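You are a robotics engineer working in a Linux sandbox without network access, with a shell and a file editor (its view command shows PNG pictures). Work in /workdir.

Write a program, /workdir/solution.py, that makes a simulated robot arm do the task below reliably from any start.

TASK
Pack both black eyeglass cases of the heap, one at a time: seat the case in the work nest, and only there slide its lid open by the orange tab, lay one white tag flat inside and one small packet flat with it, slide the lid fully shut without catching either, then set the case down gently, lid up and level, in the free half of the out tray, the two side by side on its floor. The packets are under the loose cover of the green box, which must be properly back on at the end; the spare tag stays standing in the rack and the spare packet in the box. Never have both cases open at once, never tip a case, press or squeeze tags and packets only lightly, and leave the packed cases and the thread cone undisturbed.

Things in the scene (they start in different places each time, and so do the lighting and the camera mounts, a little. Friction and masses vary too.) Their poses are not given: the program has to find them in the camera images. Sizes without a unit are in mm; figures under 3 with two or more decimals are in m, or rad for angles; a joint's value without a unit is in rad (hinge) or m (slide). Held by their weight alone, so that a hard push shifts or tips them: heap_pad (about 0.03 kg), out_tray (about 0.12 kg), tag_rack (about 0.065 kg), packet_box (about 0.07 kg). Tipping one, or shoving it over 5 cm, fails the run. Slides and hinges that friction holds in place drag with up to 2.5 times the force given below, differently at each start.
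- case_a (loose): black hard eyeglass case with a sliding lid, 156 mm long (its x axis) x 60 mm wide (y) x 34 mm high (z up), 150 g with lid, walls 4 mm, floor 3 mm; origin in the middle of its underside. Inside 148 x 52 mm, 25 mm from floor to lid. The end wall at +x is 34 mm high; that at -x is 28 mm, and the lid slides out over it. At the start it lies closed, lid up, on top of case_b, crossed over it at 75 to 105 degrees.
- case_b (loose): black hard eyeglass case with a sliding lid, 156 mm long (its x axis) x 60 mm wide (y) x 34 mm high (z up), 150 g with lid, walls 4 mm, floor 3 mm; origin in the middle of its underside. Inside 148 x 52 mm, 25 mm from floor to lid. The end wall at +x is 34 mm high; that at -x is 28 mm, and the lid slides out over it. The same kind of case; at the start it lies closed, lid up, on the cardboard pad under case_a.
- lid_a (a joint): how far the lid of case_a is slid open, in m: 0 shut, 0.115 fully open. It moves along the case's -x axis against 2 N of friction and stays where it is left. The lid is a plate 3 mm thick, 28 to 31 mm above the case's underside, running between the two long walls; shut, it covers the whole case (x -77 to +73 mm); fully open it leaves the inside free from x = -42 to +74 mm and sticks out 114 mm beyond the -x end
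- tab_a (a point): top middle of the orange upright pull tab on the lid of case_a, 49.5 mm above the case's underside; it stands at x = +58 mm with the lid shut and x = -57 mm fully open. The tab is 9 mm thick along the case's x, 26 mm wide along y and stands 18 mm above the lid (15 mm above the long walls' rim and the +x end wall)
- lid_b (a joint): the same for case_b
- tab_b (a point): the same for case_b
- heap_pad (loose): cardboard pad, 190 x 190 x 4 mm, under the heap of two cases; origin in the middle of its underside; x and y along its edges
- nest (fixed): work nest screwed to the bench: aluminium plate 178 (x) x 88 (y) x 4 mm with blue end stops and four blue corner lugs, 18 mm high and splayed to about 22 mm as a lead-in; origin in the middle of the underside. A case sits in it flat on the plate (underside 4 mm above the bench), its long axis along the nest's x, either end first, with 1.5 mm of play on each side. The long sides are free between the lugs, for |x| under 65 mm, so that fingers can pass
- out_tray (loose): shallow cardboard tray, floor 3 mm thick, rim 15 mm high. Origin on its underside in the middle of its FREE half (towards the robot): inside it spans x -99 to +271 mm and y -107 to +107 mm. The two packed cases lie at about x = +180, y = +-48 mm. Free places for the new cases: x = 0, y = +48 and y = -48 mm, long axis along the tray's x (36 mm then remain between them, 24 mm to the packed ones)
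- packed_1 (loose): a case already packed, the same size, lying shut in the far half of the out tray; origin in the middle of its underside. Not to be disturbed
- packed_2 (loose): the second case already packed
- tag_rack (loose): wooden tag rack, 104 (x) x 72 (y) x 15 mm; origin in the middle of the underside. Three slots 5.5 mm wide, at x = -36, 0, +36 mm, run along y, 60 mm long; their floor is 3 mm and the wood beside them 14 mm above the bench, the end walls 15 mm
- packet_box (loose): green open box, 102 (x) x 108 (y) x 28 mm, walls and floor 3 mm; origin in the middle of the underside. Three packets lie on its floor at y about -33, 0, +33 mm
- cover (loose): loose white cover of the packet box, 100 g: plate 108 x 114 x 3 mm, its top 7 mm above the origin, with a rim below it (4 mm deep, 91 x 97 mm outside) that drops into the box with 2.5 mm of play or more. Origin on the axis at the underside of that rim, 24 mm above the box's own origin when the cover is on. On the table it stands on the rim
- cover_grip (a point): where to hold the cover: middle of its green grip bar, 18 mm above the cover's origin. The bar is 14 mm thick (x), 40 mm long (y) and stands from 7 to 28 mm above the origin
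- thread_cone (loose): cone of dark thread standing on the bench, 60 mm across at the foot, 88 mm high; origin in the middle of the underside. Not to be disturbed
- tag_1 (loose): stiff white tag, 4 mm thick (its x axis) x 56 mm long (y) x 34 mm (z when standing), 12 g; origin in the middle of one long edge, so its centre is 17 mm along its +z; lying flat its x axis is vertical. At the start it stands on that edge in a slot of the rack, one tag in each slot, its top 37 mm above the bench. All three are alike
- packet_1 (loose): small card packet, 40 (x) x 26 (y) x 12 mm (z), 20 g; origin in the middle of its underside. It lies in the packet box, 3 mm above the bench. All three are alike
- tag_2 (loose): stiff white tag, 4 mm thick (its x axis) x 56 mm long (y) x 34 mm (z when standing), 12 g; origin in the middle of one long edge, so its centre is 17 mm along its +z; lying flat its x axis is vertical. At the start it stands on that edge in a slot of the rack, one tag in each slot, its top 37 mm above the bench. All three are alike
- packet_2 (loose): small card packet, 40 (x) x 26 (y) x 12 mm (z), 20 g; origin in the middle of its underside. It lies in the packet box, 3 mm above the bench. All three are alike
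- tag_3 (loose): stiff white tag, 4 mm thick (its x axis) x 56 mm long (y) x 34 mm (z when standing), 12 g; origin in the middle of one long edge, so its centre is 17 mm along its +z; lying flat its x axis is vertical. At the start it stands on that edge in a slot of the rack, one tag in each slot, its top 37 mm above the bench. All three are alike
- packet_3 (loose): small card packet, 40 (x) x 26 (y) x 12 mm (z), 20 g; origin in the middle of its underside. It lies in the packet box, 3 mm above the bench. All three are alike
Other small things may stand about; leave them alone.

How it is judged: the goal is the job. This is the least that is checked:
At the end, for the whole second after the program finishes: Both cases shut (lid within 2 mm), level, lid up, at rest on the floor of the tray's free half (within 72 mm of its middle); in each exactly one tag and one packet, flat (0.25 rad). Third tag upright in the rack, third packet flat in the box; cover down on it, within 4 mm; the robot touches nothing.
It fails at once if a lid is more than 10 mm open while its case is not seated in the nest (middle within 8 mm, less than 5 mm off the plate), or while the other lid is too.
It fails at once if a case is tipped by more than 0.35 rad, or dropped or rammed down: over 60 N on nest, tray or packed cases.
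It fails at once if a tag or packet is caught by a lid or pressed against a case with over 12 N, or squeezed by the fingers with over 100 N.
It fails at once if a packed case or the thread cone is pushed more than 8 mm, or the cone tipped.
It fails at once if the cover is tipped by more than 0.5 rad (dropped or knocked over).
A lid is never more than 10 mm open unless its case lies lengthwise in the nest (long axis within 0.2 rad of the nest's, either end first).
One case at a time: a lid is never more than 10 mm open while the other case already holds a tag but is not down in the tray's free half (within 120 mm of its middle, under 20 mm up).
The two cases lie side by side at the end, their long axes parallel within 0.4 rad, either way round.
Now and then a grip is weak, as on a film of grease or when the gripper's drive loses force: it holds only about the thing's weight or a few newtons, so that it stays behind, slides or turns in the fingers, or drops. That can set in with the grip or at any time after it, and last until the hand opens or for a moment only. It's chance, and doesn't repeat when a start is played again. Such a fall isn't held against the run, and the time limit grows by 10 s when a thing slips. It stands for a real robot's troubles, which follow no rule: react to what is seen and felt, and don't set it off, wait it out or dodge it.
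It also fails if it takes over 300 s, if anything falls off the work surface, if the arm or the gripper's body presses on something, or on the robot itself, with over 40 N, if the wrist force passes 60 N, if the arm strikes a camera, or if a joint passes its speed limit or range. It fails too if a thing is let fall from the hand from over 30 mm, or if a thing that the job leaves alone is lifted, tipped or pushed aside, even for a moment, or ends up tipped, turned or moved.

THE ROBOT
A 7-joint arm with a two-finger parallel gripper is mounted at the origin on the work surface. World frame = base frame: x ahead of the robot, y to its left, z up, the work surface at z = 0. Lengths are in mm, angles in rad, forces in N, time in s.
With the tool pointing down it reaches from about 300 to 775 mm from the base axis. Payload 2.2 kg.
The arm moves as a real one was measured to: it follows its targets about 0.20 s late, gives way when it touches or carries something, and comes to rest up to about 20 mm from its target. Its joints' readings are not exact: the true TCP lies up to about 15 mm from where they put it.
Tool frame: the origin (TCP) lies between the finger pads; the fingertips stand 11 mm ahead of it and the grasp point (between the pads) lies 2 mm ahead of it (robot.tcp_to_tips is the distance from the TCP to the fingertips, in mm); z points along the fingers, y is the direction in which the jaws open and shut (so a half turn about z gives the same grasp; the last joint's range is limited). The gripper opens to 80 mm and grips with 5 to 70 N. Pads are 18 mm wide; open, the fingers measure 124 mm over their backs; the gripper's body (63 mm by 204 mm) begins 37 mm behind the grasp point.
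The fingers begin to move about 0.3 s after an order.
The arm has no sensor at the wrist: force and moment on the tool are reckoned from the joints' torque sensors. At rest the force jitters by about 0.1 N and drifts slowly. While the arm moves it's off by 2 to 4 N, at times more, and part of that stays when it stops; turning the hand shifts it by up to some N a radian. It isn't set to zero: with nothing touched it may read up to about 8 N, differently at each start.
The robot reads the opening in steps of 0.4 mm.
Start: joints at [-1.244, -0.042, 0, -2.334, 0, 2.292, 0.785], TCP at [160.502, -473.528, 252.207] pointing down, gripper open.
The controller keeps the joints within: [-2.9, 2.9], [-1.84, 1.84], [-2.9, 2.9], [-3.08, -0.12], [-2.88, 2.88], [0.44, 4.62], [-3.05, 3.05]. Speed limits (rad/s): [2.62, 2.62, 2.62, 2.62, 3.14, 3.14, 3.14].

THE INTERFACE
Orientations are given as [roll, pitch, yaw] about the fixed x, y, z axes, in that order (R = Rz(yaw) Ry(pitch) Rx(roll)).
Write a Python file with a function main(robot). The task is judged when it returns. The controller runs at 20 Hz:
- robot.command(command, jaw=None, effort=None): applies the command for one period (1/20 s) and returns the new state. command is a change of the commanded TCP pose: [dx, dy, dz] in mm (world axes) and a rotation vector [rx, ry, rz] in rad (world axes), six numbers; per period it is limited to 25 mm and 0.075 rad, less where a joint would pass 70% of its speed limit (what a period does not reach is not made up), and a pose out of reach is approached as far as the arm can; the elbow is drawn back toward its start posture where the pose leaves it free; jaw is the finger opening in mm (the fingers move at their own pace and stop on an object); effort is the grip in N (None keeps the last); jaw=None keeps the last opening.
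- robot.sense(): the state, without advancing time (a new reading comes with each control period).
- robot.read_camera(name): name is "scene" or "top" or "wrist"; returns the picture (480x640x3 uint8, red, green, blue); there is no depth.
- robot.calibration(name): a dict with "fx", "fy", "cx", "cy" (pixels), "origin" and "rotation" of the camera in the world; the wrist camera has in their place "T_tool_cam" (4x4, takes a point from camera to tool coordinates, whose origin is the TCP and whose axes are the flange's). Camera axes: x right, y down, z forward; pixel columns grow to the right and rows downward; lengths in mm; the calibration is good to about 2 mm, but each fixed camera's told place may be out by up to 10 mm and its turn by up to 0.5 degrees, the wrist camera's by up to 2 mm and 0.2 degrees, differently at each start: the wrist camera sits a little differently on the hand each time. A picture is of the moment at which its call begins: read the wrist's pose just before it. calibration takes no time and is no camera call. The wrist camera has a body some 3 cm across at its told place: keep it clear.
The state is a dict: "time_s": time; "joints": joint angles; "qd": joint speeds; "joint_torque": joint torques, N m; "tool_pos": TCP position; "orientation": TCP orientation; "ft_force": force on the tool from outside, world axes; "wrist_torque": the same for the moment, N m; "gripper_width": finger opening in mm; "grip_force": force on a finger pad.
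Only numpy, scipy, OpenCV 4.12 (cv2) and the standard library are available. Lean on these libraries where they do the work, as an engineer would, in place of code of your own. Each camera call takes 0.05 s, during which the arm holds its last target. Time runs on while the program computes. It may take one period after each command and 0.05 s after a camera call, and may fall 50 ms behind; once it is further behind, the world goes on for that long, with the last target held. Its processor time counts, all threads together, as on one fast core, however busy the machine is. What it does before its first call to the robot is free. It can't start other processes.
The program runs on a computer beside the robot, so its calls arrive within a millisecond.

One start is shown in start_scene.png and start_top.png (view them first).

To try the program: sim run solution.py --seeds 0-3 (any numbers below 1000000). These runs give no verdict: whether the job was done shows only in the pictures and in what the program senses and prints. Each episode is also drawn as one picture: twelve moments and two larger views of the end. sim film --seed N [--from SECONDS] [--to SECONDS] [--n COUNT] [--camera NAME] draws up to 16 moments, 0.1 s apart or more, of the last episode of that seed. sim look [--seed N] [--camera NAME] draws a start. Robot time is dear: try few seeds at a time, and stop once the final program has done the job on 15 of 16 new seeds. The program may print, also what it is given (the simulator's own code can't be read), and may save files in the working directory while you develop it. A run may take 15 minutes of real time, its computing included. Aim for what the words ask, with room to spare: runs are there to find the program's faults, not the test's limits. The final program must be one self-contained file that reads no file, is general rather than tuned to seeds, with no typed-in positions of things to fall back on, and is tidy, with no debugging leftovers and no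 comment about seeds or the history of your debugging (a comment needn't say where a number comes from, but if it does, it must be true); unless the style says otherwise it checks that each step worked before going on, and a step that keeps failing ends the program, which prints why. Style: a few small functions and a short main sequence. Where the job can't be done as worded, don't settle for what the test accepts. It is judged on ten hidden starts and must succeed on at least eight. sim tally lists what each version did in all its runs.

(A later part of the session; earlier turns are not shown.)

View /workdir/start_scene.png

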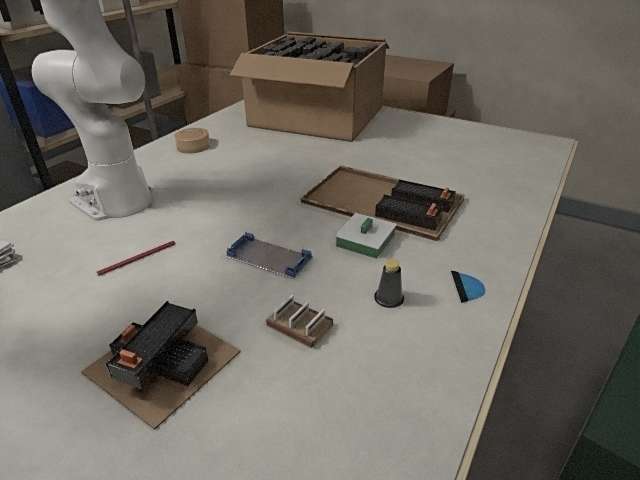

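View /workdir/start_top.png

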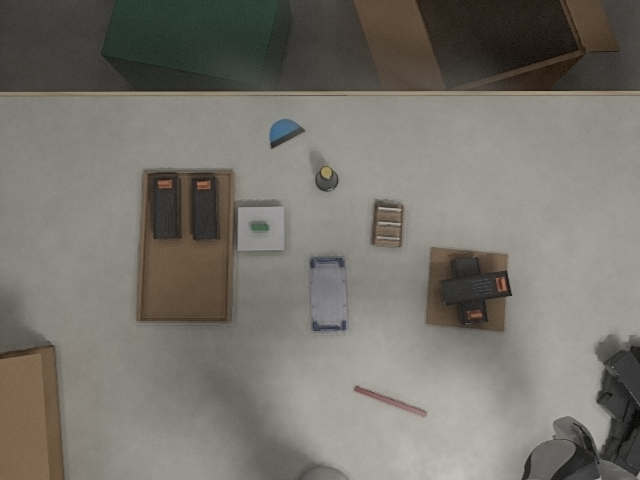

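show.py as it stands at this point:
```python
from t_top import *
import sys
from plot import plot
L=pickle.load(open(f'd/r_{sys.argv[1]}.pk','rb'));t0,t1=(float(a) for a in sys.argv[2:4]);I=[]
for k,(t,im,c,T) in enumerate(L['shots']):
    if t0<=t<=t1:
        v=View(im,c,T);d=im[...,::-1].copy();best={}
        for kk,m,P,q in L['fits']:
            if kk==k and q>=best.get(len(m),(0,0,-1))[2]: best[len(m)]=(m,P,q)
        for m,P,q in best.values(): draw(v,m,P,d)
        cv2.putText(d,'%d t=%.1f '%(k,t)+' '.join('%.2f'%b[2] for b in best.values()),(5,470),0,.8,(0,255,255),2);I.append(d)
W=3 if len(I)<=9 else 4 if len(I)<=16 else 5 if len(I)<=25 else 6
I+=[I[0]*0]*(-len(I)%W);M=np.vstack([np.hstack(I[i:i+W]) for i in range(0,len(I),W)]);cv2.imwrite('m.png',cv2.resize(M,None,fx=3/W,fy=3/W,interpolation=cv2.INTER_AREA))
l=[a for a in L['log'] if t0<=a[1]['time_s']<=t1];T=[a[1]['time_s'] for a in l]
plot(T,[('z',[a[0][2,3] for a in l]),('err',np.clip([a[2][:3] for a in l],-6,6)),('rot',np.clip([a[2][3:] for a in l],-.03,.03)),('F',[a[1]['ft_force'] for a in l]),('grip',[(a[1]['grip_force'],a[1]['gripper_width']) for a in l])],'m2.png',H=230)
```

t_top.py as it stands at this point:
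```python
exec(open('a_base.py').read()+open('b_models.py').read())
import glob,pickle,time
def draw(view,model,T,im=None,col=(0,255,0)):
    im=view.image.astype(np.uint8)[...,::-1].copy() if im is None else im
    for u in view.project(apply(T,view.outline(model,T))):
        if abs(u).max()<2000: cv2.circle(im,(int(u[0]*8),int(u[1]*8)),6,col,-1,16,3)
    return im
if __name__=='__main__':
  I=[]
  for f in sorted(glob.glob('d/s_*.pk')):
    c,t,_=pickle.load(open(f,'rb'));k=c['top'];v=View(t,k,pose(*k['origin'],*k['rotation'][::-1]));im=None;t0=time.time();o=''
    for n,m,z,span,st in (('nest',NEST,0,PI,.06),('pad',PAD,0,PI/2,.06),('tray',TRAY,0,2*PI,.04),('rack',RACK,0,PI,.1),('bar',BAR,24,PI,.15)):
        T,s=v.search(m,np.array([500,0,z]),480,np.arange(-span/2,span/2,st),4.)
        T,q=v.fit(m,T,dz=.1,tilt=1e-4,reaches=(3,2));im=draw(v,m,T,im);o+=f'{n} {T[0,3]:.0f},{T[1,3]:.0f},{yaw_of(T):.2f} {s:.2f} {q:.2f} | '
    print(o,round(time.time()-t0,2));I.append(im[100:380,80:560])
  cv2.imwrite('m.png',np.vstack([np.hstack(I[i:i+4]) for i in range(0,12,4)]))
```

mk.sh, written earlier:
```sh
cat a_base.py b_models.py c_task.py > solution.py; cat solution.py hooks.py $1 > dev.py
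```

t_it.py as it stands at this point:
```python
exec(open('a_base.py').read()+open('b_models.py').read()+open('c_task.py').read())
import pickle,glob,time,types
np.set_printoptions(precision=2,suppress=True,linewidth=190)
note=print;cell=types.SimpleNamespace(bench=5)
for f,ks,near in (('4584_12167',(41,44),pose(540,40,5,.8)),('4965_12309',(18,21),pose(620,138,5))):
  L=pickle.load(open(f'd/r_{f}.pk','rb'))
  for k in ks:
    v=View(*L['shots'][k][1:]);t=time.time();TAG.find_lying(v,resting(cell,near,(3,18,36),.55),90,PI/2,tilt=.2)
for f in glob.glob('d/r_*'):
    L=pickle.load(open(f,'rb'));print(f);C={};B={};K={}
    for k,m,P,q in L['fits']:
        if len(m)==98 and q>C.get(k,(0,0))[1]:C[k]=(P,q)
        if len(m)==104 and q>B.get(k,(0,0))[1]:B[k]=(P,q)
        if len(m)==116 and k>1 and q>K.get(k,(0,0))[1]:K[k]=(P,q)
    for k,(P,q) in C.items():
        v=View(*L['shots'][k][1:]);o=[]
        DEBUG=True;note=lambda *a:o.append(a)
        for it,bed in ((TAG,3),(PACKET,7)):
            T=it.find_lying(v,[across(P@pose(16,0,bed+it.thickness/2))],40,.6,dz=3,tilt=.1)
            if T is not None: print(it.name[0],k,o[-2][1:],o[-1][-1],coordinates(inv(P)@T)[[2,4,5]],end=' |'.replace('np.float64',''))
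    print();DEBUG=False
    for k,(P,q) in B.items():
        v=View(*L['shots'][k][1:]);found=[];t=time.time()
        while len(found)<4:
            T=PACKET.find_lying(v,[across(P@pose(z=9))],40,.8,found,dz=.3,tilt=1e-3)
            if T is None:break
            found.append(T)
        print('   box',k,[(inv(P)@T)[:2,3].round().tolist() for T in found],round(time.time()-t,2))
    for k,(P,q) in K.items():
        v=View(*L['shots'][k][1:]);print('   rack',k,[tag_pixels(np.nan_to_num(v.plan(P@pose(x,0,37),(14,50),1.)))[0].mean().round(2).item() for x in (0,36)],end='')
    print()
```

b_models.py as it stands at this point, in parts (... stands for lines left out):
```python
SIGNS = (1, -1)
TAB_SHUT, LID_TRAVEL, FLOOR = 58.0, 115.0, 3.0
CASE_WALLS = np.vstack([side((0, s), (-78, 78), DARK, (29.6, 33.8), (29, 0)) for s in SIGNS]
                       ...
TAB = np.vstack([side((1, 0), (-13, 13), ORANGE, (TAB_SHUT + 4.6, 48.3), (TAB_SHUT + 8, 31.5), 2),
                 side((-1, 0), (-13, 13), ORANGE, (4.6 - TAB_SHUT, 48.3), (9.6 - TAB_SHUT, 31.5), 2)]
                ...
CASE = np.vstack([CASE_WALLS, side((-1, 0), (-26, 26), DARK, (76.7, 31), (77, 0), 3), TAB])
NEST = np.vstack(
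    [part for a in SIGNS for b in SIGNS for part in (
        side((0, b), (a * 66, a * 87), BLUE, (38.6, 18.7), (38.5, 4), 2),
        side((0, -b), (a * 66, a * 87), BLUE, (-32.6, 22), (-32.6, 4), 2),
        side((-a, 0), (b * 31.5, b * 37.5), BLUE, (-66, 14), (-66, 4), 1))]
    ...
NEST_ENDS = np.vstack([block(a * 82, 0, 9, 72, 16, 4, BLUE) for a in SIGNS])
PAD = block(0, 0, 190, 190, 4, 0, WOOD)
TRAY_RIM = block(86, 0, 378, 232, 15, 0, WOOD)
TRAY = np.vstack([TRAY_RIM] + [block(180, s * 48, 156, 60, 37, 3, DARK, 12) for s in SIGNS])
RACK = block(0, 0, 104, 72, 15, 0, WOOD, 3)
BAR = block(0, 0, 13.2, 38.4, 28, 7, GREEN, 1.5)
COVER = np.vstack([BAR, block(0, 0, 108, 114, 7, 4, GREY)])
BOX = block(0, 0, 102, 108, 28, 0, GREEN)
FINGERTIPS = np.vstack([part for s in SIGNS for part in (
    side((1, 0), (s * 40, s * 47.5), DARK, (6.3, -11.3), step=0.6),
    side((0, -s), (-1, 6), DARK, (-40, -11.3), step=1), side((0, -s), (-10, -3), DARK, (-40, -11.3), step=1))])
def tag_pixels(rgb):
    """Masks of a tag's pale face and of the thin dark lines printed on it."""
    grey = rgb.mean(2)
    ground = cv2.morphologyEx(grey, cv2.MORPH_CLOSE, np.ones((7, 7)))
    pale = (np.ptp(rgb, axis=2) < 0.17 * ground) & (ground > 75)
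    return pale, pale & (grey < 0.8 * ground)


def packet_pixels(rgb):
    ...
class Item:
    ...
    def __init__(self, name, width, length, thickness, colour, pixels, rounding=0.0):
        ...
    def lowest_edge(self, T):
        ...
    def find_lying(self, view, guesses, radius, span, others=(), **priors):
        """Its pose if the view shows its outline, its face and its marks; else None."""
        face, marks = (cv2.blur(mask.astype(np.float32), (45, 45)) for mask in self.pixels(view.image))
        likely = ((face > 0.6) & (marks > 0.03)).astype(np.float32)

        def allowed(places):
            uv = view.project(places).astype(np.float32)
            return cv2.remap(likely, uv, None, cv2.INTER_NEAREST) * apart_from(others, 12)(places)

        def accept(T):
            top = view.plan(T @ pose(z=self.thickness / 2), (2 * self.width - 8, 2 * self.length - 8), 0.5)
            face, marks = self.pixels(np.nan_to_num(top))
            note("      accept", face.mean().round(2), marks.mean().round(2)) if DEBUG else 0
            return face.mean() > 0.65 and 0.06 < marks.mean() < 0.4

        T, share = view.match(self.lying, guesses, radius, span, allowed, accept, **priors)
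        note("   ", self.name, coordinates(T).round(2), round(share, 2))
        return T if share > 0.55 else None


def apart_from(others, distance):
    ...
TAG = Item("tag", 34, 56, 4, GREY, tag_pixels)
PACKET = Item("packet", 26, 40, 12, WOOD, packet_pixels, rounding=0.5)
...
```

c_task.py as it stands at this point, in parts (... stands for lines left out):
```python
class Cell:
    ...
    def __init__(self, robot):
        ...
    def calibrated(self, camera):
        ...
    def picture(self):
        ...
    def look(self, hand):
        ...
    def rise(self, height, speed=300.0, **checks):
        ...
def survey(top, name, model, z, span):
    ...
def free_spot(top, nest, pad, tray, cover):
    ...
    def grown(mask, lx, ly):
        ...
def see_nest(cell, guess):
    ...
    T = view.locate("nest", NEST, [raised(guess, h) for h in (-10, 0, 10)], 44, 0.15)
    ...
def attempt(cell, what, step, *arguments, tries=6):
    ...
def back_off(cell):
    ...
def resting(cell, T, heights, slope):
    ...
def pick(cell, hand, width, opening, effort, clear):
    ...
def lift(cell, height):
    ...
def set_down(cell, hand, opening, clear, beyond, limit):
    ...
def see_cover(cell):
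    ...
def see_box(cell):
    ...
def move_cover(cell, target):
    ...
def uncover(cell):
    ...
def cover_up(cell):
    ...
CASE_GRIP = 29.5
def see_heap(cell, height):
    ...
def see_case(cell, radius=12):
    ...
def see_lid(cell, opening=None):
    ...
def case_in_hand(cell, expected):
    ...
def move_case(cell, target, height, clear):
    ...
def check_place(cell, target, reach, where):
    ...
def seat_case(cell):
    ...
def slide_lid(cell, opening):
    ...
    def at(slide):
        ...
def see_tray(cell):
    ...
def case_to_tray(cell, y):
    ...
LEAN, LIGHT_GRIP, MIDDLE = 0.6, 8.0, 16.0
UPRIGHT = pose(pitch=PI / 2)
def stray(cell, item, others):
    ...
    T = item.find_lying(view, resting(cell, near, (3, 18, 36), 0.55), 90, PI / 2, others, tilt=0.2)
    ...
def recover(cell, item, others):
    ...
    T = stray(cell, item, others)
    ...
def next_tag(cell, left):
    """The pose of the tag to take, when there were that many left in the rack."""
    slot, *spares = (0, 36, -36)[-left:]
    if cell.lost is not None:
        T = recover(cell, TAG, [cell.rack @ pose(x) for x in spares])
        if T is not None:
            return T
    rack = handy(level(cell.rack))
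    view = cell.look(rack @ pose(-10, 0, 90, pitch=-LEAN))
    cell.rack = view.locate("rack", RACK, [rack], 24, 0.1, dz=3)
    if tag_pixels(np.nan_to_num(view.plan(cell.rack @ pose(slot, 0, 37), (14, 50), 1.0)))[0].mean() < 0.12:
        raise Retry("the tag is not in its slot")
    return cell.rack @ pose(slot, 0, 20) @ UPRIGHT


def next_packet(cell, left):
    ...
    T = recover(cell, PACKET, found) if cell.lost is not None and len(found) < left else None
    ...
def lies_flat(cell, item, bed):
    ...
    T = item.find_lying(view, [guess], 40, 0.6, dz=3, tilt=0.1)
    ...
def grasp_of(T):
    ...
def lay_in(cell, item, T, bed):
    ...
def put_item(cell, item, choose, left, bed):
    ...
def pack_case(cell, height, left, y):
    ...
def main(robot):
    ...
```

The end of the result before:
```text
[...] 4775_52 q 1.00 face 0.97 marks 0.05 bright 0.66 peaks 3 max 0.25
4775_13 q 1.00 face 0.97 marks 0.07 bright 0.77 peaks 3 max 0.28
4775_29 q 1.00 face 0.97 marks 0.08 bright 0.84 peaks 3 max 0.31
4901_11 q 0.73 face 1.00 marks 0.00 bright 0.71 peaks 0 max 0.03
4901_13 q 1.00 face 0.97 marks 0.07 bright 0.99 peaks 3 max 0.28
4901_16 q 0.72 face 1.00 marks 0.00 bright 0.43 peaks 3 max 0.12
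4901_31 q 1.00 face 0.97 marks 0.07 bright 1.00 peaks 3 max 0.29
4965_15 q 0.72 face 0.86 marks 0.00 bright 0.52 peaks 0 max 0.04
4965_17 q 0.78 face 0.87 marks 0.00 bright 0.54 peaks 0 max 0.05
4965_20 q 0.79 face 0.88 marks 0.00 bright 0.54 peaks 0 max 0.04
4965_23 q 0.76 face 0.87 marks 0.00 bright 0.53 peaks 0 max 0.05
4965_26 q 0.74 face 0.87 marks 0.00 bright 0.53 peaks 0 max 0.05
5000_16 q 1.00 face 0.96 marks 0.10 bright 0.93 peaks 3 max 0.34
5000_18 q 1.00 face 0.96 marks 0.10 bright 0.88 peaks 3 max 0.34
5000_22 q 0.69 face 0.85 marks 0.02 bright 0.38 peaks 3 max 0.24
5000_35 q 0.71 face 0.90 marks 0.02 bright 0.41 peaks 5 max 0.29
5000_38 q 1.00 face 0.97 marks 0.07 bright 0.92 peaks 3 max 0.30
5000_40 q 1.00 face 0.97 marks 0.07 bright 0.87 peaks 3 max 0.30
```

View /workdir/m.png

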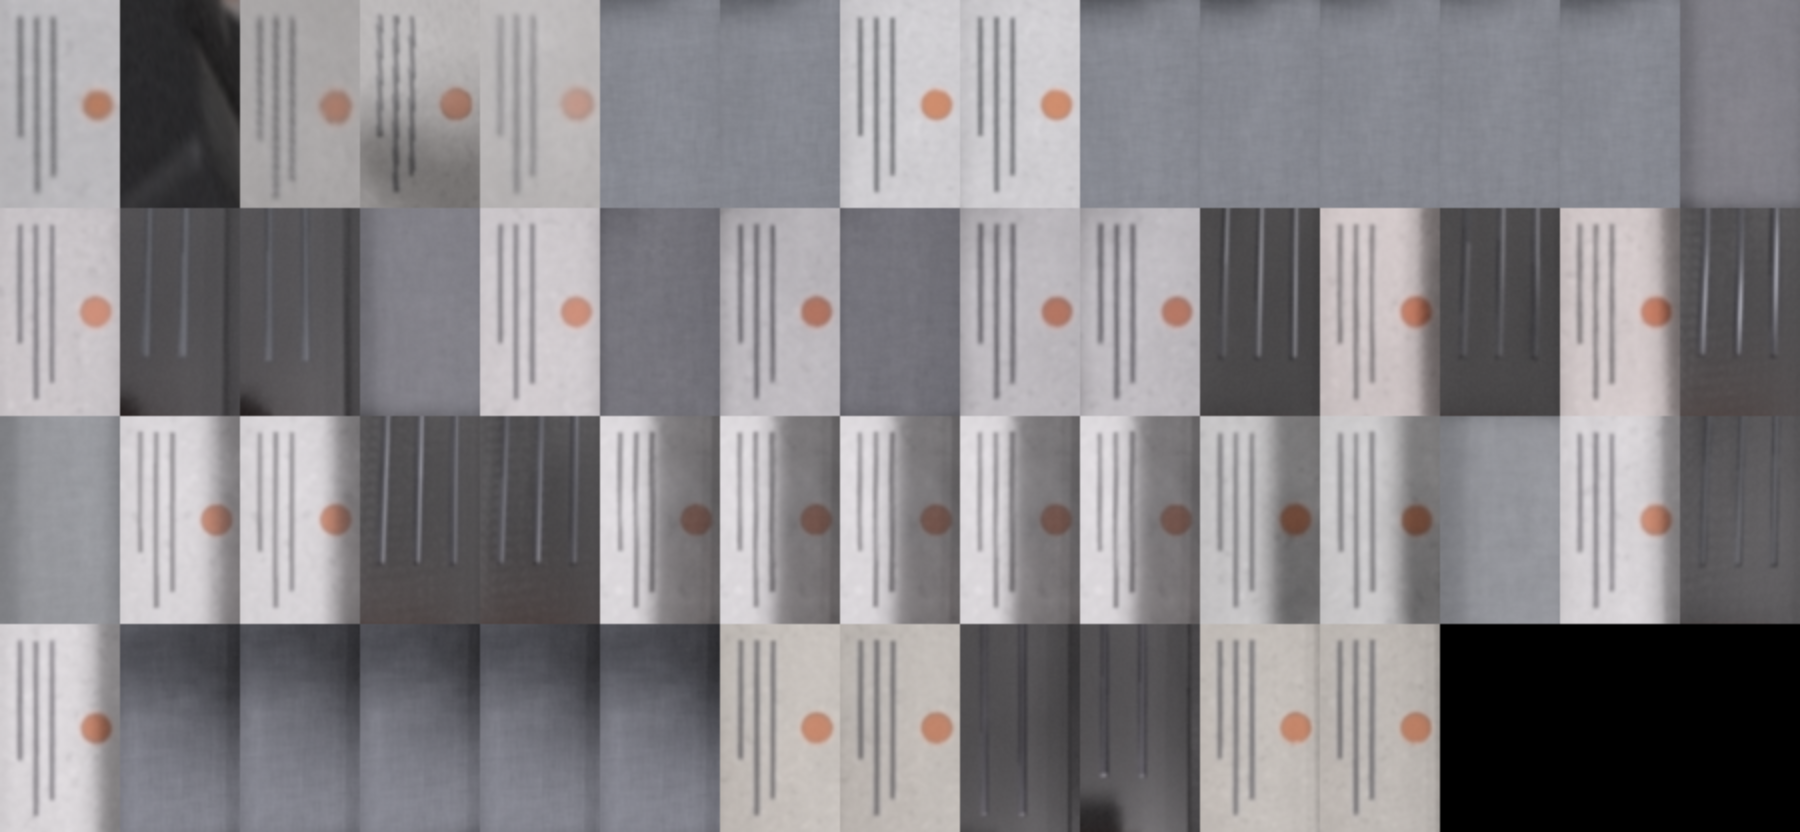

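```bash
cd /workdir; python3 - <<'E'
def R(a,b):
    global s
    assert a in s,a
    s=s.replace(a,b)
s=open('b_models.py').read()
R("(ground > 75)","(ground > 100)");R("grey < 0.8 * ground","grey < 0.89 * ground");R("face.mean() > 0.65 and 0.06 <","face.mean() > 0.5 and 0.035 <");R("(face > 0.6)","(face > 0.5)")
open('b_models.py','w').write(s)
s=open('c_task.py').read()
a=s.index("    if tag_pixels(np.nan");b=s.index("    return cell.rack @ pose(slot");s=s[:a]+s[b:]
open('c_task.py','w').write(s)
E
OMP_NUM_THREADS=1 python3 t_it.py | sed 's/np.float64//g' | grep -v -E "rack|box"
cp inj.py i1.py; echo "PLAN={(56,1):(1.2,2.6),(40,1):(1.2,2.6),(56,3):(1.6,3.2),(14,2):(1.5,4),(60,1):(1.0,4)}" >> i1.py; sh mk.sh i1.py;  sim run dev.py --seeds 10-13 | grep -v -E "in hand|set down| case \["
```

```text
    tag [538.48  35.67  27.76   1.13   0.01  -0.12] 0.52
    tag [578.26  75.22  39.38   1.83   0.06  -0.63] 0.87
    tag [629.17  96.03  15.19  -0.19  -0.     0.32] 1.0
    tag [628.06  97.08  12.94  -0.18  -0.03   0.27] 1.0
d/r_4775_12414.pk
t 13 ((0.97), (0.11)) 1.0 [ 6.06  0.01 -0.04] |p 15 ((0.82), (0.25)) 0.84 [13.17  0.03 -0.02] |t 29 ((0.97), (0.11)) 1.0 [ 3.82 -0.   -0.01] |p 31 ((0.82), (0.25)) 0.84 [12.89  0.04 -0.01] |
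d/r_4901_12415.pk
t 13 ((0.97), (0.13)) 1.0 [ 4.92 -0.   -0.01] |p 15 ((0.8), (0.25)) 0.82 [13.24  0.02 -0.01] |t 31 ((0.97), (0.14)) 1.0 [ 4.43 -0.01 -0.01] |t 33 ((0.61), (0.05)) 0.69 [ 7.34  0.19 -0.1 ] |p 33 ((0.8), (0.25)) 0.82 [12.95  0.03 -0.01] |
d/r_4626_12316.pk
t 15 ((0.97), (0.13)) 1.0 [ 5.17  0.   -0.  ] |p 17 ((0.81), (0.24)) 0.84 [13.16  0.04 -0.06] |t 31 ((0.97), (0.12)) 1.0 [ 4.32 -0.01  0.01] |p 33 ((0.82), (0.25)) 0.84 [12.72  0.05 -0.07] |
d/r_4644_12333.pk
t 13 ((0.97), (0.11)) 1.0 [ 5.03 -0.    0.  ] |p 15 ((0.79), (0.24)) 0.84 [12.46  0.05 -0.01] |t 29 ((0.97), (0.12)) 1.0 [ 4.08 -0.02  0.  ] |t 31 ((0.97), (0.12)) 1.0 [ 4.28 -0.01  0.01] |p 34 ((0.78), (0.24)) 0.84 [12.59  0.03 -0.01] |
d/r_4965_12309.pk

d/r_4775_12383.pk
t 22 ((0.97), (0.1)) 1.0 [ 4.55 -0.01 -0.  ] |t 24 ((0.97), (0.1)) 1.0 [ 4.84  0.01 -0.02] |p 27 ((0.82), (0.25)) 0.84 [13.14  0.03 -0.03] |t 41 ((0.92), (0.09)) 1.0 [ 3.95  0.   -0.02] |t 43 ((0.94), (0.08)) 1.0 [ 4.19  0.   -0.  ] |t 46 ((0.94), (0.08)) 1.0 [ 4.06  0.   -0.01] |t 49 ((0.95), (0.08)) 1.0 [ 4.17  0.01 -0.01] |t 52 ((0.95), (0.08)) 1.0 [ 4.11  0.   -0.01] |
d/r_4746_12221.pk
t 13 ((0.96), (0.12)) 1.0 [ 5.05  0.   -0.01] |p 15 ((0.83), (0.25)) 0.84 [13.38  0.02 -0.02] |t 29 ((0.96), (0.13)) 1.0 [ 4.7  -0.01  0.  ] |p 31 ((0.83), (0.25)) 0.84 [13.22  0.   -0.06] |
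d/r_4584_12167.pk
t 17 ((0.97), (0.11)) 1.0 [ 4.89 -0.02  0.01] |t 19 ((0.97), (0.11)) 1.0 [ 4.53 -0.02  0.01] |t 22 ((0.75), (0.05)) 0.79 [ 7.65  0.01 -0.21] |p 22 ((0.81), (0.25)) 0.84 [12.71  0.05 -0.02] |
d/r_5000_12274.pk
t 16 ((0.96), (0.11)) 1.0 [ 4.87 -0.02  0.01] |t 18 ((0.96), (0.11)) 1.0 [ 4.71 -0.02  0.01] |p 21 ((0.81), (0.24)) 0.84 [12.83  0.05 -0.02] |t 38 ((0.97), (0.14)) 1.0 [4.41 0.   0.  ] |t 40 ((0.97), (0.15)) 1.0 [ 4.26 -0.    0.  ] |p 43 ((0.81), (0.24)) 0.84 [13.22  0.06 -0.  ] |
seed 10: ran (129.98 s, 6.73 s of it while the program computed)
  peaks (forces smoothed over 0.04 s; joint_speed as a share of its limit): {'wrist_N': 9.3, 'joint_speed': 0.44}
  printed:
      11.1 taking the cover off: the grip has gone weak
      18.9 inject 14 2.57
      19.1 taking the cover off: the grip has gone weak
      34.3    cover [ 1.939  0.916 -1.63   0.001 -0.019  0.   ]
      41.6 inject 60 3.22
      45.0 seating the case: it slipped from the fingers
      58.5    place [ 1.519 -2.44  -0.628  0.02   0.001 -0.003]
      72.1 inject 56 2.04
      74.2 laying in the tag: it slipped from the fingers
      77.6     tag [530.68 -22.58  39.91   1.68   0.4   -0.06] 0.0
      82.6 laying in the tag: the fingers closed to 40.9 mm instead of 56 mm
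      88.6     tag [589.1  -95.6    6.27   0.8    0.06  -0.05] 1.0
      90.8     tag [587.71 -92.41   7.3    0.81  -0.12  -0.01] 0.97
      94.6 laying in the tag: the fingers closed to 18.9 mm instead of 34 mm
      99.7     tag [531.85 -25.38  53.84  -1.48   0.     0.57] 0.0
     105.2 laying in the tag: the fingers closed to 40.9 mm instead of 56 mm
     111.2     tag [594.38 -85.04   5.77   3.84  -0.07   0.07] 1.0
     113.5     tag [592.93 -81.71   7.47   3.86   0.1    0.01] 1.0
     116.4 laying in the tag: something is in the way
     121.5     tag [530.82 -26.64  52.2    1.78   0.06  -0.57] 0.0
     126.5 laying in the tag: the fingers closed to 40.9 mm instead of 56 mm
     128.6 Stopped: laying in the tag failed 6 times
    log 5018_12427
seed 11: stopped at 320.01 s: out of time (320.01 s, 11.04 s of it while the program computed)
  peaks (forces smoothed over 0.04 s; joint_speed as a share of its limit): {'wrist_N': 28.05, 'joint_speed': 0.46}
  printed:
    Traceback (most recent call last):
      File "/workdir/dev.py", line 955, in main
        try:_main(r)
            ~~~~~^^^
      File "/workdir/dev.py", line 924, in main
        attempt(cell, "putting the cover back", cover_up)
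        ~~~~~~~^^^^^^^^^^^^^^^^^^^^^^^^^^^^^^^^^^^^^^^^^^
      File "/workdir/dev.py", line 951, in attempt
        return _att(cell,what,*a,**k)
      File "/workdir/dev.py", line 572, in attempt
        return step(cell, *arguments)
      File "/workdir/dev.py", line 670, in cover_up
        off = move_cover(cell, raised(cell.box, 24))
      File "/workdir/dev.py", line 649, in move_cover
        see_cover(cell)
        ~~~~~~~~~^^^^^^
      File "/workdir/dev.py", line 632, in see_cover
        view = cell.look(across(level(cell.cover)) @ pose(-33, 0, 72))
      File "/workdir/dev.py", line 510, in look
        self.arm.move(hand)
        ~~~~~~~~~~~~~^^^^^^
      File "/workdir/dev.py", line 180, in move
        self.step(pose(*start + path * u * u * (3 - 2 * u)))
        ~~~~~~~~~^^^^^^^^^^^^^^^^^^^^^^^^^^^^^^^^^^^^^^^^^^^
      File "/workdir/dev.py", line 971, in _s3
        try:_s2(self,g,soft)
            ~~~^^^^^^^^^^^^^
      File "/workdir/dev.py", line 937, in _s
        try:_step(self,g,soft)
            ~~~~~^^^^^^^^^^^^^
      File "/workdir/dev.py", line 161, in step
        self.read(self.robot.command(command, jaw=self.jaw, effort=self.effort))
                  ~~~~~~~~~~~~~~~~~~^^^^^^^^^^^^^^^^^^^^^^^^^^^^^^^^^^^^^^^^^^^
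    Over: ended
    
    During handling of the above exception, another exception occurred:
    
    Traceback (most recent call last):
      File "/workdir/dev.py", line 956, in main
        finally:_b.print('log',n);_pk.dump(_L,open(f'd/r_{n}.pk','wb'))
                                  ~~~~~~~~^^^^^^^^^^^^^^^^^^^^^^^^^^^^^
    OSError: [Errno 27] File too large
      18.3    cover [ 2.035  2.125 -2.262 -0.002 -0.024  0.001]
      26.1 inject 60 3.42
      29.7 seating the case: it slipped from the fingers
      44.4    place [-0.627 -2.44  -0.833  0.013  0.002  0.   ]
      52.2 opening the lid: the lid stands 108.9 mm open
      66.3 inject 56 2.14
      68.6 laying in the tag: it slipped from the fingers
      72.1     tag [597.69 -93.44   5.86   0.21  -0.35   0.03] 0.84
      73.3     tag [597.79 -90.35   7.09   0.19  -0.38   0.09] 0.8
      74.8 laying in the tag: something is in the way
      80.0     tag [595.42 -94.25   6.23   3.37   0.05   0.03] 0.99
      82.6     tag [597.2  -90.81  14.88   3.36  -0.02  -0.36] 0.79
      86.9 laying in the tag: the fingers closed to 18.9 mm instead of 34 mm
      91.9     tag [586.1  -95.11   6.7    3.32  -0.79  -0.07] 0.78
      93.1     tag [585.05 -92.19   5.54   3.27   0.37  -0.03] 0.78
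     103.6     tag [486.46 -19.11  12.73   1.68  -0.05  -0.  ] 1.0
     105.4     packet [634.04 184.67  15.14   1.65   0.01  -0.02] 0.84
     105.4     packet [642.76 119.69  14.8    1.6    0.01  -0.02] 0.82
     105.4     packet [636.73 151.86  15.07   1.6    0.01  -0.02] 0.82
     108.9 inject 40 1.78
     110.8 laying in the packet: it slipped from the fingers
     113.3     packet [634.03 184.86  15.3    1.65   0.01  -0.02] 0.84
     113.3     packet [642.79 120.13  15.19   1.61   0.01  -0.02] 0.81
     113.4     packet [631.93 119.65  14.81   1.6    0.01  -0.02] 0.42
     115.3     packet [548.96  63.22  16.27   3.    -0.02  -0.17] 0.84
     117.8     packet [546.6   66.13  13.08   3.02  -0.04   0.01] 0.84
     119.6 laying in the packet: something is in the way
     123.7     packet [634.25 184.41  15.07   1.65   0.01  -0.02] 0.84
     123.7     packet [643.03 119.66  14.95   1.6    0.01  -0.02] 0.76
     123.7     packet [632.06 119.24  14.58   1.61   0.01  -0.02] 0.44
     126.4     packet [546.64  62.92  10.42   2.99  -0.09  -0.06] 0.82
     127.7     packet [546.53  66.12  12.55   3.02  -0.03   0.  ] 0.82
     140.4     packet [485.65 122.52  15.47   1.68   0.03   0.16] 0.84
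     142.7     packet [484.67 122.02  11.68   1.69   0.02  -0.02] 0.84
     152.6     packet [484.4  -10.28  21.69   1.69   0.04  -0.01] 0.82
     168.9 putting the case in the tray: the grip has gone weak
     186.0    place [-0.428 -1.529 -0.38   0.011  0.021 -0.002]
     204.0    place [ 0.865 -2.411 -0.616  0.014  0.005 -0.   ]
     218.3 inject 56 2.47
     218.4 laying in the tag: the grip has gone weak
     223.5     tag [606.91 -79.28  45.56  -1.81  -0.2    0.68] 0.27
     237.0     tag [485.66 -17.28  12.08   1.73  -0.03   0.01] 1.0
     238.8     packet [634.09 184.57  15.1    1.65   0.01  -0.02] 0.84
     238.8     packet [642.79 119.87  15.03   1.61   0.01  -0.02] 0.81
     249.3     packet [486.56 -12.59  20.85   1.69   0.07  -0.02] 0.84
     272.5    place [ 0.375 -1.897  0.859  0.008  0.004 -0.002]
     279.8 inject 14 2.34
     282.2 putting the cover back: it slipped from the fingers
     295.6    cover [ 1.138  2.683  2.151 -0.006  0.026  0.002]
     295.6 putting the cover back: the cover is not down on the box
     306.1    cover [-1.113 -0.726  2.249 -0.008  0.028 -0.004]
     306.1 putting the cover back: the cover is not down on the box
     317.0    cover [-0.873 -0.392  3.149  0.001  0.037  0.001]
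     317.0 putting the cover back: the cover is not down on the box
    log 4694_12438
seed 12: ran (272.63 s, 8.83 s of it while the program computed)
  peaks (forces smoothed over 0.04 s; joint_speed as a share of its limit): {'wrist_N': 10.36, 'joint_speed': 0.51}
  printed:
      18.0    cover [ 0.317 -0.378 -2.2   -0.016 -0.012  0.002]
      25.1 inject 60 3.19
      28.4 seating the case: it slipped from the fingers
      43.6    place [-1.633  0.429 -1.085 -0.008 -0.041  0.   ]
      57.5 inject 56 1.83
      59.4 laying in the tag: it slipped from the fingers
      63.0     tag [618.73 113.89  26.96   0.78  -0.01   0.76] 0.95
      64.2     tag [618.23 114.61  27.69   0.77  -0.01   0.77] 1.0
      67.1 laying in the tag: something is in the way
      72.5     tag [616.93 116.4   33.41   0.77  -0.01   0.65] 0.86
      74.5     tag [615.82 117.37  31.36   0.77  -0.04   0.62] 0.81
      87.6     tag [516.31 135.26   9.13  -1.57  -0.01   0.1 ] 1.0
      89.9     tag [516.09 134.14   6.44  -1.57  -0.     0.02] 1.0
      99.7     tag [496.44   4.02  13.8    1.55   0.01  -0.02] 1.0
     101.3     packet [ 642.5  -136.85   15.14    1.45    0.02   -0.01] 0.84
     101.3     packet [ 634.37 -200.57   14.95    1.42    0.02   -0.01] 0.84
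     101.4     packet [ 640.04 -167.91   14.94    1.46    0.02   -0.01] 0.81
     104.5 inject 40 1.61
     106.2 laying in the packet: it slipped from the fingers
     109.0     packet [ 634.49 -200.7    15.01    1.42    0.02   -0.01] 0.84
     109.0     packet [ 640.07 -168.52   14.75    1.44    0.02   -0.01] 0.55
     110.8     packet [610.09 -64.35  13.63   1.33   0.85  -0.03] 0.84
     112.0     packet [609.92 -62.79  12.13   1.36   0.04  -0.05] 0.84
     121.7     packet [499.57   4.5   21.99   1.52   0.05  -0.05] 0.84
     145.8    place [ 1.751  0.08  -0.184  0.005  0.001 -0.002]
     162.8    place [-2.055  0.586 -0.988 -0.009 -0.039 -0.016]
     170.7 opening the lid: the lid stands 109.2 mm open
     184.4 inject 56 2.77
     187.3 laying in the tag: it slipped from the fingers
     189.9     tag [455.49 -36.97  11.75   0.91  -0.04   0.09] 0.0
     191.9     tag [564.81  71.87   7.64   1.13   0.09   0.01] 1.0
     193.2     tag [564.04  73.57   6.4    1.13  -0.01  -0.01] 1.0
     202.8     tag [496.62   2.8   13.13   1.55   0.01  -0.02] 1.0
     204.4     packet [ 634.44 -200.61   15.06    1.42    0.02   -0.01] 0.84
     204.5     packet [ 640.11 -168.16   14.83    1.45    0.02   -0.01] 0.63
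     214.7     packet [496.9    3.18  21.62   1.55   0.05  -0.02] 0.84
     231.4 putting the case in the tray: the grip has gone weak
     248.5    place [ 2.031 -0.282 -0.455  0.004 -0.001 -0.002]
     256.2 inject 14 2.76
     259.1 putting the cover back: it slipped from the fingers
     271.1    cover [-0.185 -0.977  0.358 -0.002 -0.002 -0.002]
     271.1 Both cases are packed.
    log 4821_12251
seed 13: ran (126.87 s, 7.12 s of it while the program computed)
  peaks (forces smoothed over 0.04 s; joint_speed as a share of its limit): {'wrist_N': 6.13, 'joint_speed': 0.4}
  printed:
      18.2    cover [ 0.223 -0.157 -2.383 -0.012 -0.018 -0.001]
      25.5 inject 60 3.76
      29.4 seating the case: it slipped from the fingers
      43.6 seating the case: the tab is not where it should be
      59.6    place [ 1.495 -1.793 -0.551  0.014  0.001 -0.001]
      73.9 inject 56 1.24
      75.3 laying in the tag: it slipped from the fingers
      79.2     tag [660.44 134.63  42.12   0.11   0.14   0.34] 0.9
      80.2     tag [660.92 131.92  44.27   0.12  -0.16   0.  ] 0.85
      83.4 laying in the tag: the fingers closed to 40.9 mm instead of 56 mm
      88.3     tag [657.68 132.04  23.77   0.14  -0.01  -0.01] 1.0
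      90.6     tag [655.51 134.45  23.89   0.14  -0.08  -0.03] 0.94
      94.4 laying in the tag: the fingers closed to 37.4 mm instead of 34 mm
      99.1     tag [659.62 134.53  47.27   3.27  -0.4   -0.09] 0.92
     100.2     tag [658.87 132.66  44.83   3.25   0.16   0.01] 0.81
     103.3 laying in the tag: the fingers closed to 40.9 mm instead of 56 mm
     108.3     tag [655.49 133.05  24.17   3.26   0.02   0.  ] 1.0
     110.7     tag [653.52 135.4   23.93   3.26   0.06   0.03] 0.98
     114.7 laying in the tag: the fingers closed to 37.4 mm instead of 34 mm
     119.4     tag [657.24 135.11  47.07   0.07   0.48  -0.02] 0.93
     120.4     tag [656.25 133.18  44.98   0.11  -0.2   -0.06] 0.81
     123.6 laying in the tag: the fingers closed to 40.9 mm instead of 56 mm
     125.5 Stopped: laying in the tag failed 6 times
    log 4989_12416
seed 10 drawn, picture: /workdir/pics/film_44_10.png
seed 11 drawn, picture: /workdir/pics/film_44_11.png
seed 12 drawn, picture: /workdir/pics/film_44_12.png
seed 13 drawn, picture: /workdir/pics/film_44_13.png
4 run
```

```bash
cd /workdir; rm d/r_4694_12438.pk; python3 show.py 5018_12427 74 117; cp m.png m3.png; python3 show.py 4989_12416 25 95; python3 -c "
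from t_top import *
np.set_printoptions(precision=3,suppress=True,linewidth=190)
for f in sorted(glob.glob('d/r_*')):
    L=pickle.load(open(f,'rb'));B={}
    for k,m,P,q in L['fits']:
        if len(m) in (184,98,104) and q>B.get((k,len(m)),(0,0))[1]:B[k,len(m)]=(P,q)
    o=[(n,P[:3,3].round(1).tolist(),difference(P,level(P))[3:5].round(3).tolist(),round(float(q),2)) for (k,n),(P,q) in B.items()];print(f[4:9],*o[:3])
"
```

View /workdir/m3.png

View /workdir/m.png

```text
4584_ (184, [498.9, -4.7, 4.9], [-0.003, -0.009], 0.74) (184, [498.9, -2.6, 5.0], [0.009, 0.009], 0.83) (98, [498.8, -3.5, 8.3], [-0.007, -0.012], 0.93)
4626_ (184, [505.0, -1.5, 4.7], [0.004, -0.005], 0.8) (184, [504.7, -0.4, 5.0], [-0.011, -0.011], 0.83) (98, [506.4, -1.7, 9.5], [-0.005, -0.006], 0.87)
4644_ (184, [498.0, -3.2, 5.1], [0.003, -0.01], 0.8) (184, [497.8, -2.2, 4.9], [0.005, -0.006], 0.8) (98, [497.9, -1.4, 8.6], [-0.006, -0.011], 0.87)
4746_ (184, [509.7, -11.3, 5.1], [0.012, -0.013], 0.81) (184, [509.3, -9.9, 5.2], [-0.019, -0.01], 0.82) (98, [510.9, -11.3, 10.0], [-0.006, -0.015], 0.86)
4775_ (184, [509.0, 4.7, 8.3], [-0.019, -0.018], 0.72) (184, [509.9, 5.3, 5.2], [-0.022, -0.018], 0.84) (98, [510.9, 3.6, 8.6], [-0.004, -0.016], 0.92)
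4775_ (184, [511.8, -3.9, 4.6], [-0.006, 0.002], 0.76) (184, [511.4, -2.8, 4.7], [-0.014, -0.001], 0.8) (98, [511.0, -3.6, 8.3], [-0.003, -0.014], 0.88)
4821_ (184, [511.5, 1.1, 4.8], [0.005, -0.013], 0.83) (184, [512.3, 0.9, 5.2], [0.003, 0.026], 0.74) (98, [510.7, 1.4, 8.1], [-0.006, -0.014], 0.97)
4901_ (184, [500.9, -3.5, 5.2], [-0.025, 0.007], 0.82) (184, [500.7, -2.7, 5.1], [-0.006, -0.005], 0.76) (98, [501.6, -4.0, 9.3], [-0.005, -0.006], 0.9)
4965_ (184, [489.1, -7.1, 4.3], [0.005, -0.011], 0.8) (184, [489.2, -4.8, 4.6], [0.006, 0.012], 0.8) (98, [488.2, -5.4, 7.9], [-0.006, -0.013], 0.9)
4989_ (184, [513.8, -16.9, 5.1], [-0.002, 0.004], 0.73) (184, [512.6, -15.1, 5.3], [-0.017, -0.014], 0.77) (98, [513.7, -20.4, 5.5], [-0.003, 0.013], 0.62)
5000_ (184, [499.3, -15.4, 4.8], [0.006, -0.012], 0.7) (184, [498.6, -12.7, 5.0], [-0.02, -0.013], 0.85) (98, [499.2, -14.7, 8.3], [-0.004, -0.015], 0.97)
5018_ (184, [492.9, -9.2, 4.9], [0.004, -0.01], 0.85) (184, [492.0, -7.3, 5.0], [-0.023, -0.013], 0.85) (98, [493.5, -9.6, 8.4], [-0.003, -0.012], 0.94)
```

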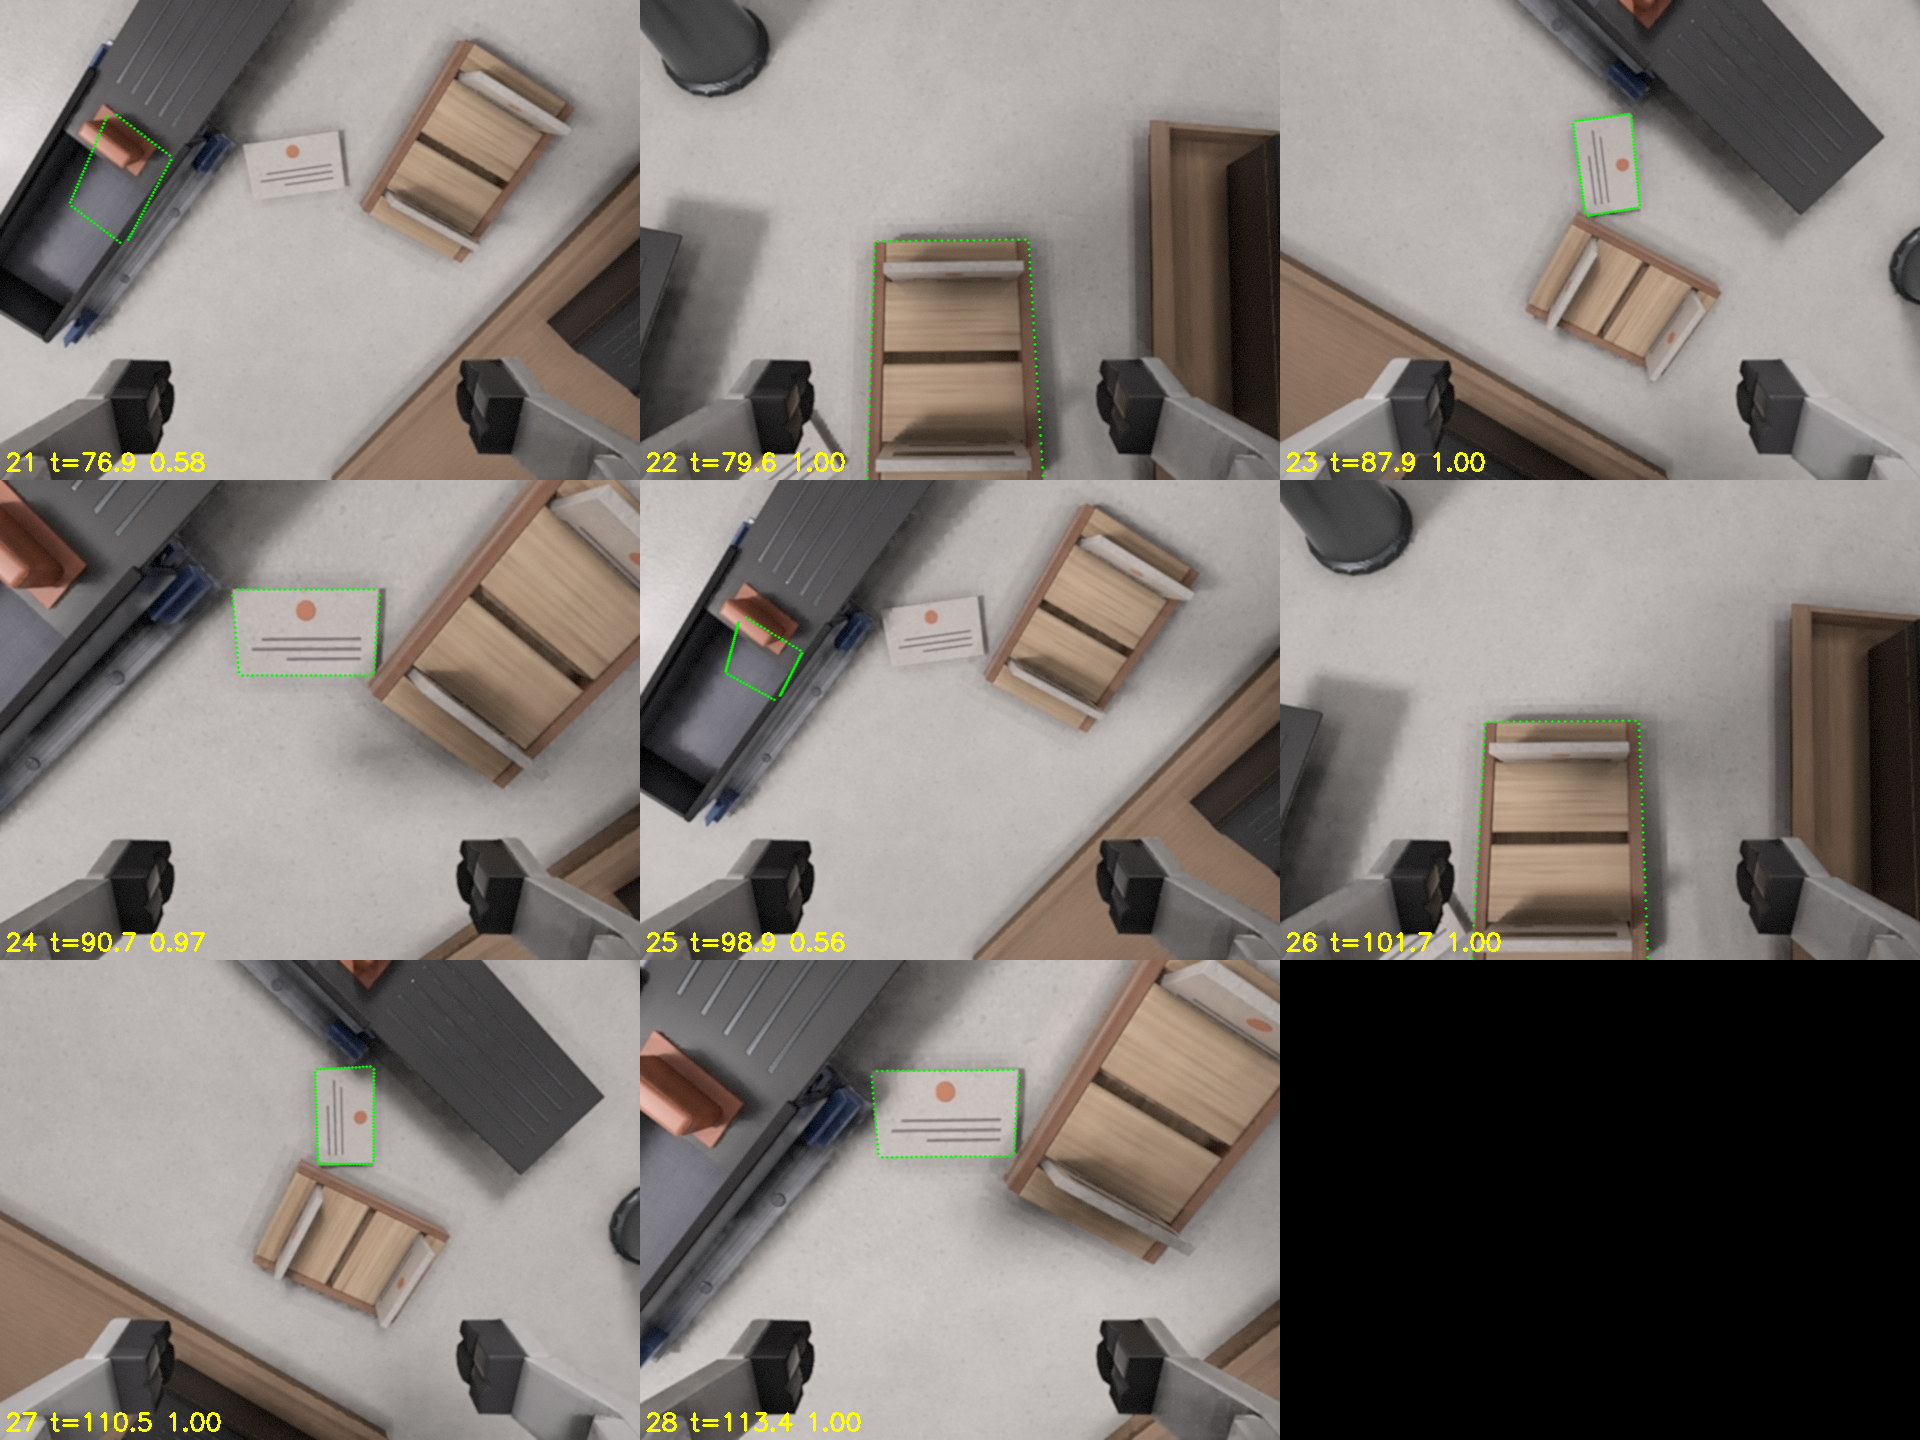

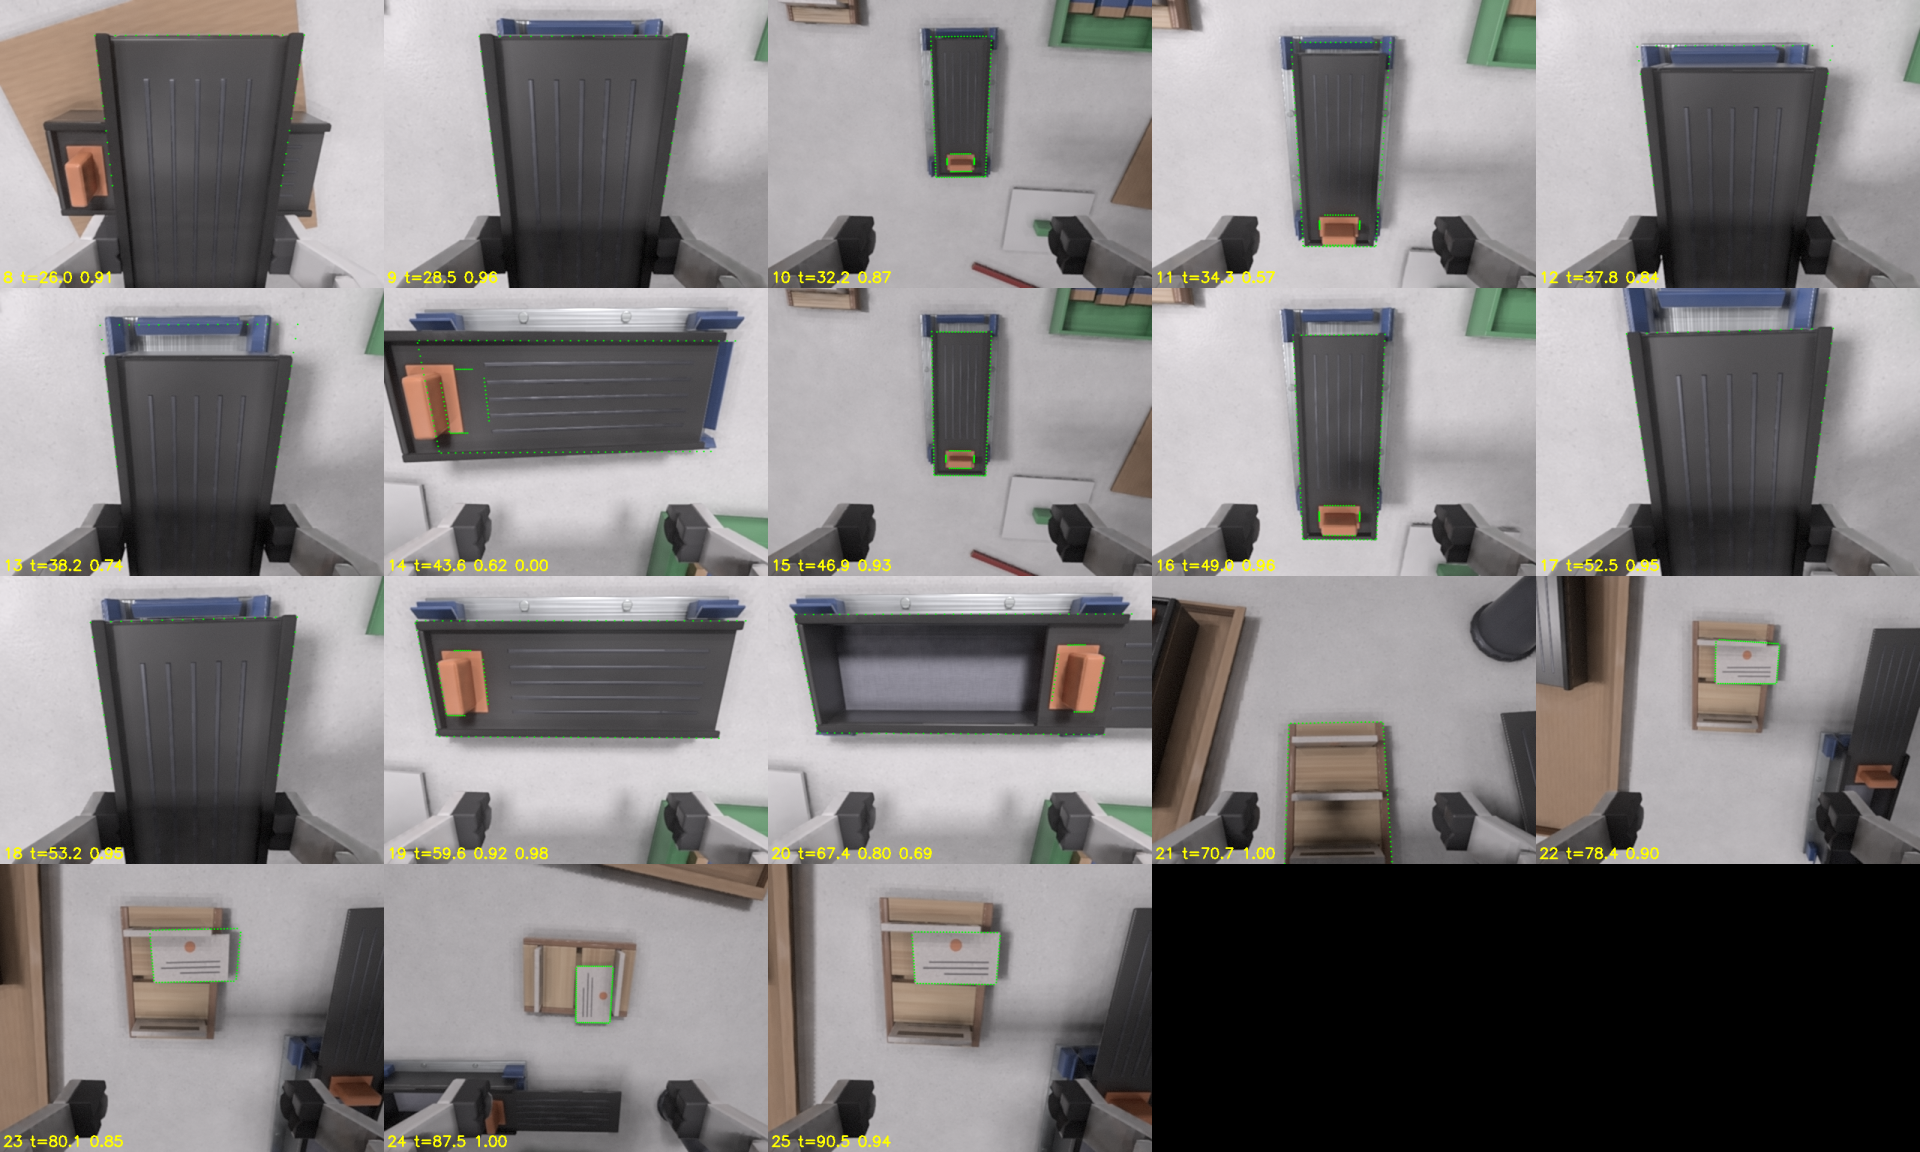

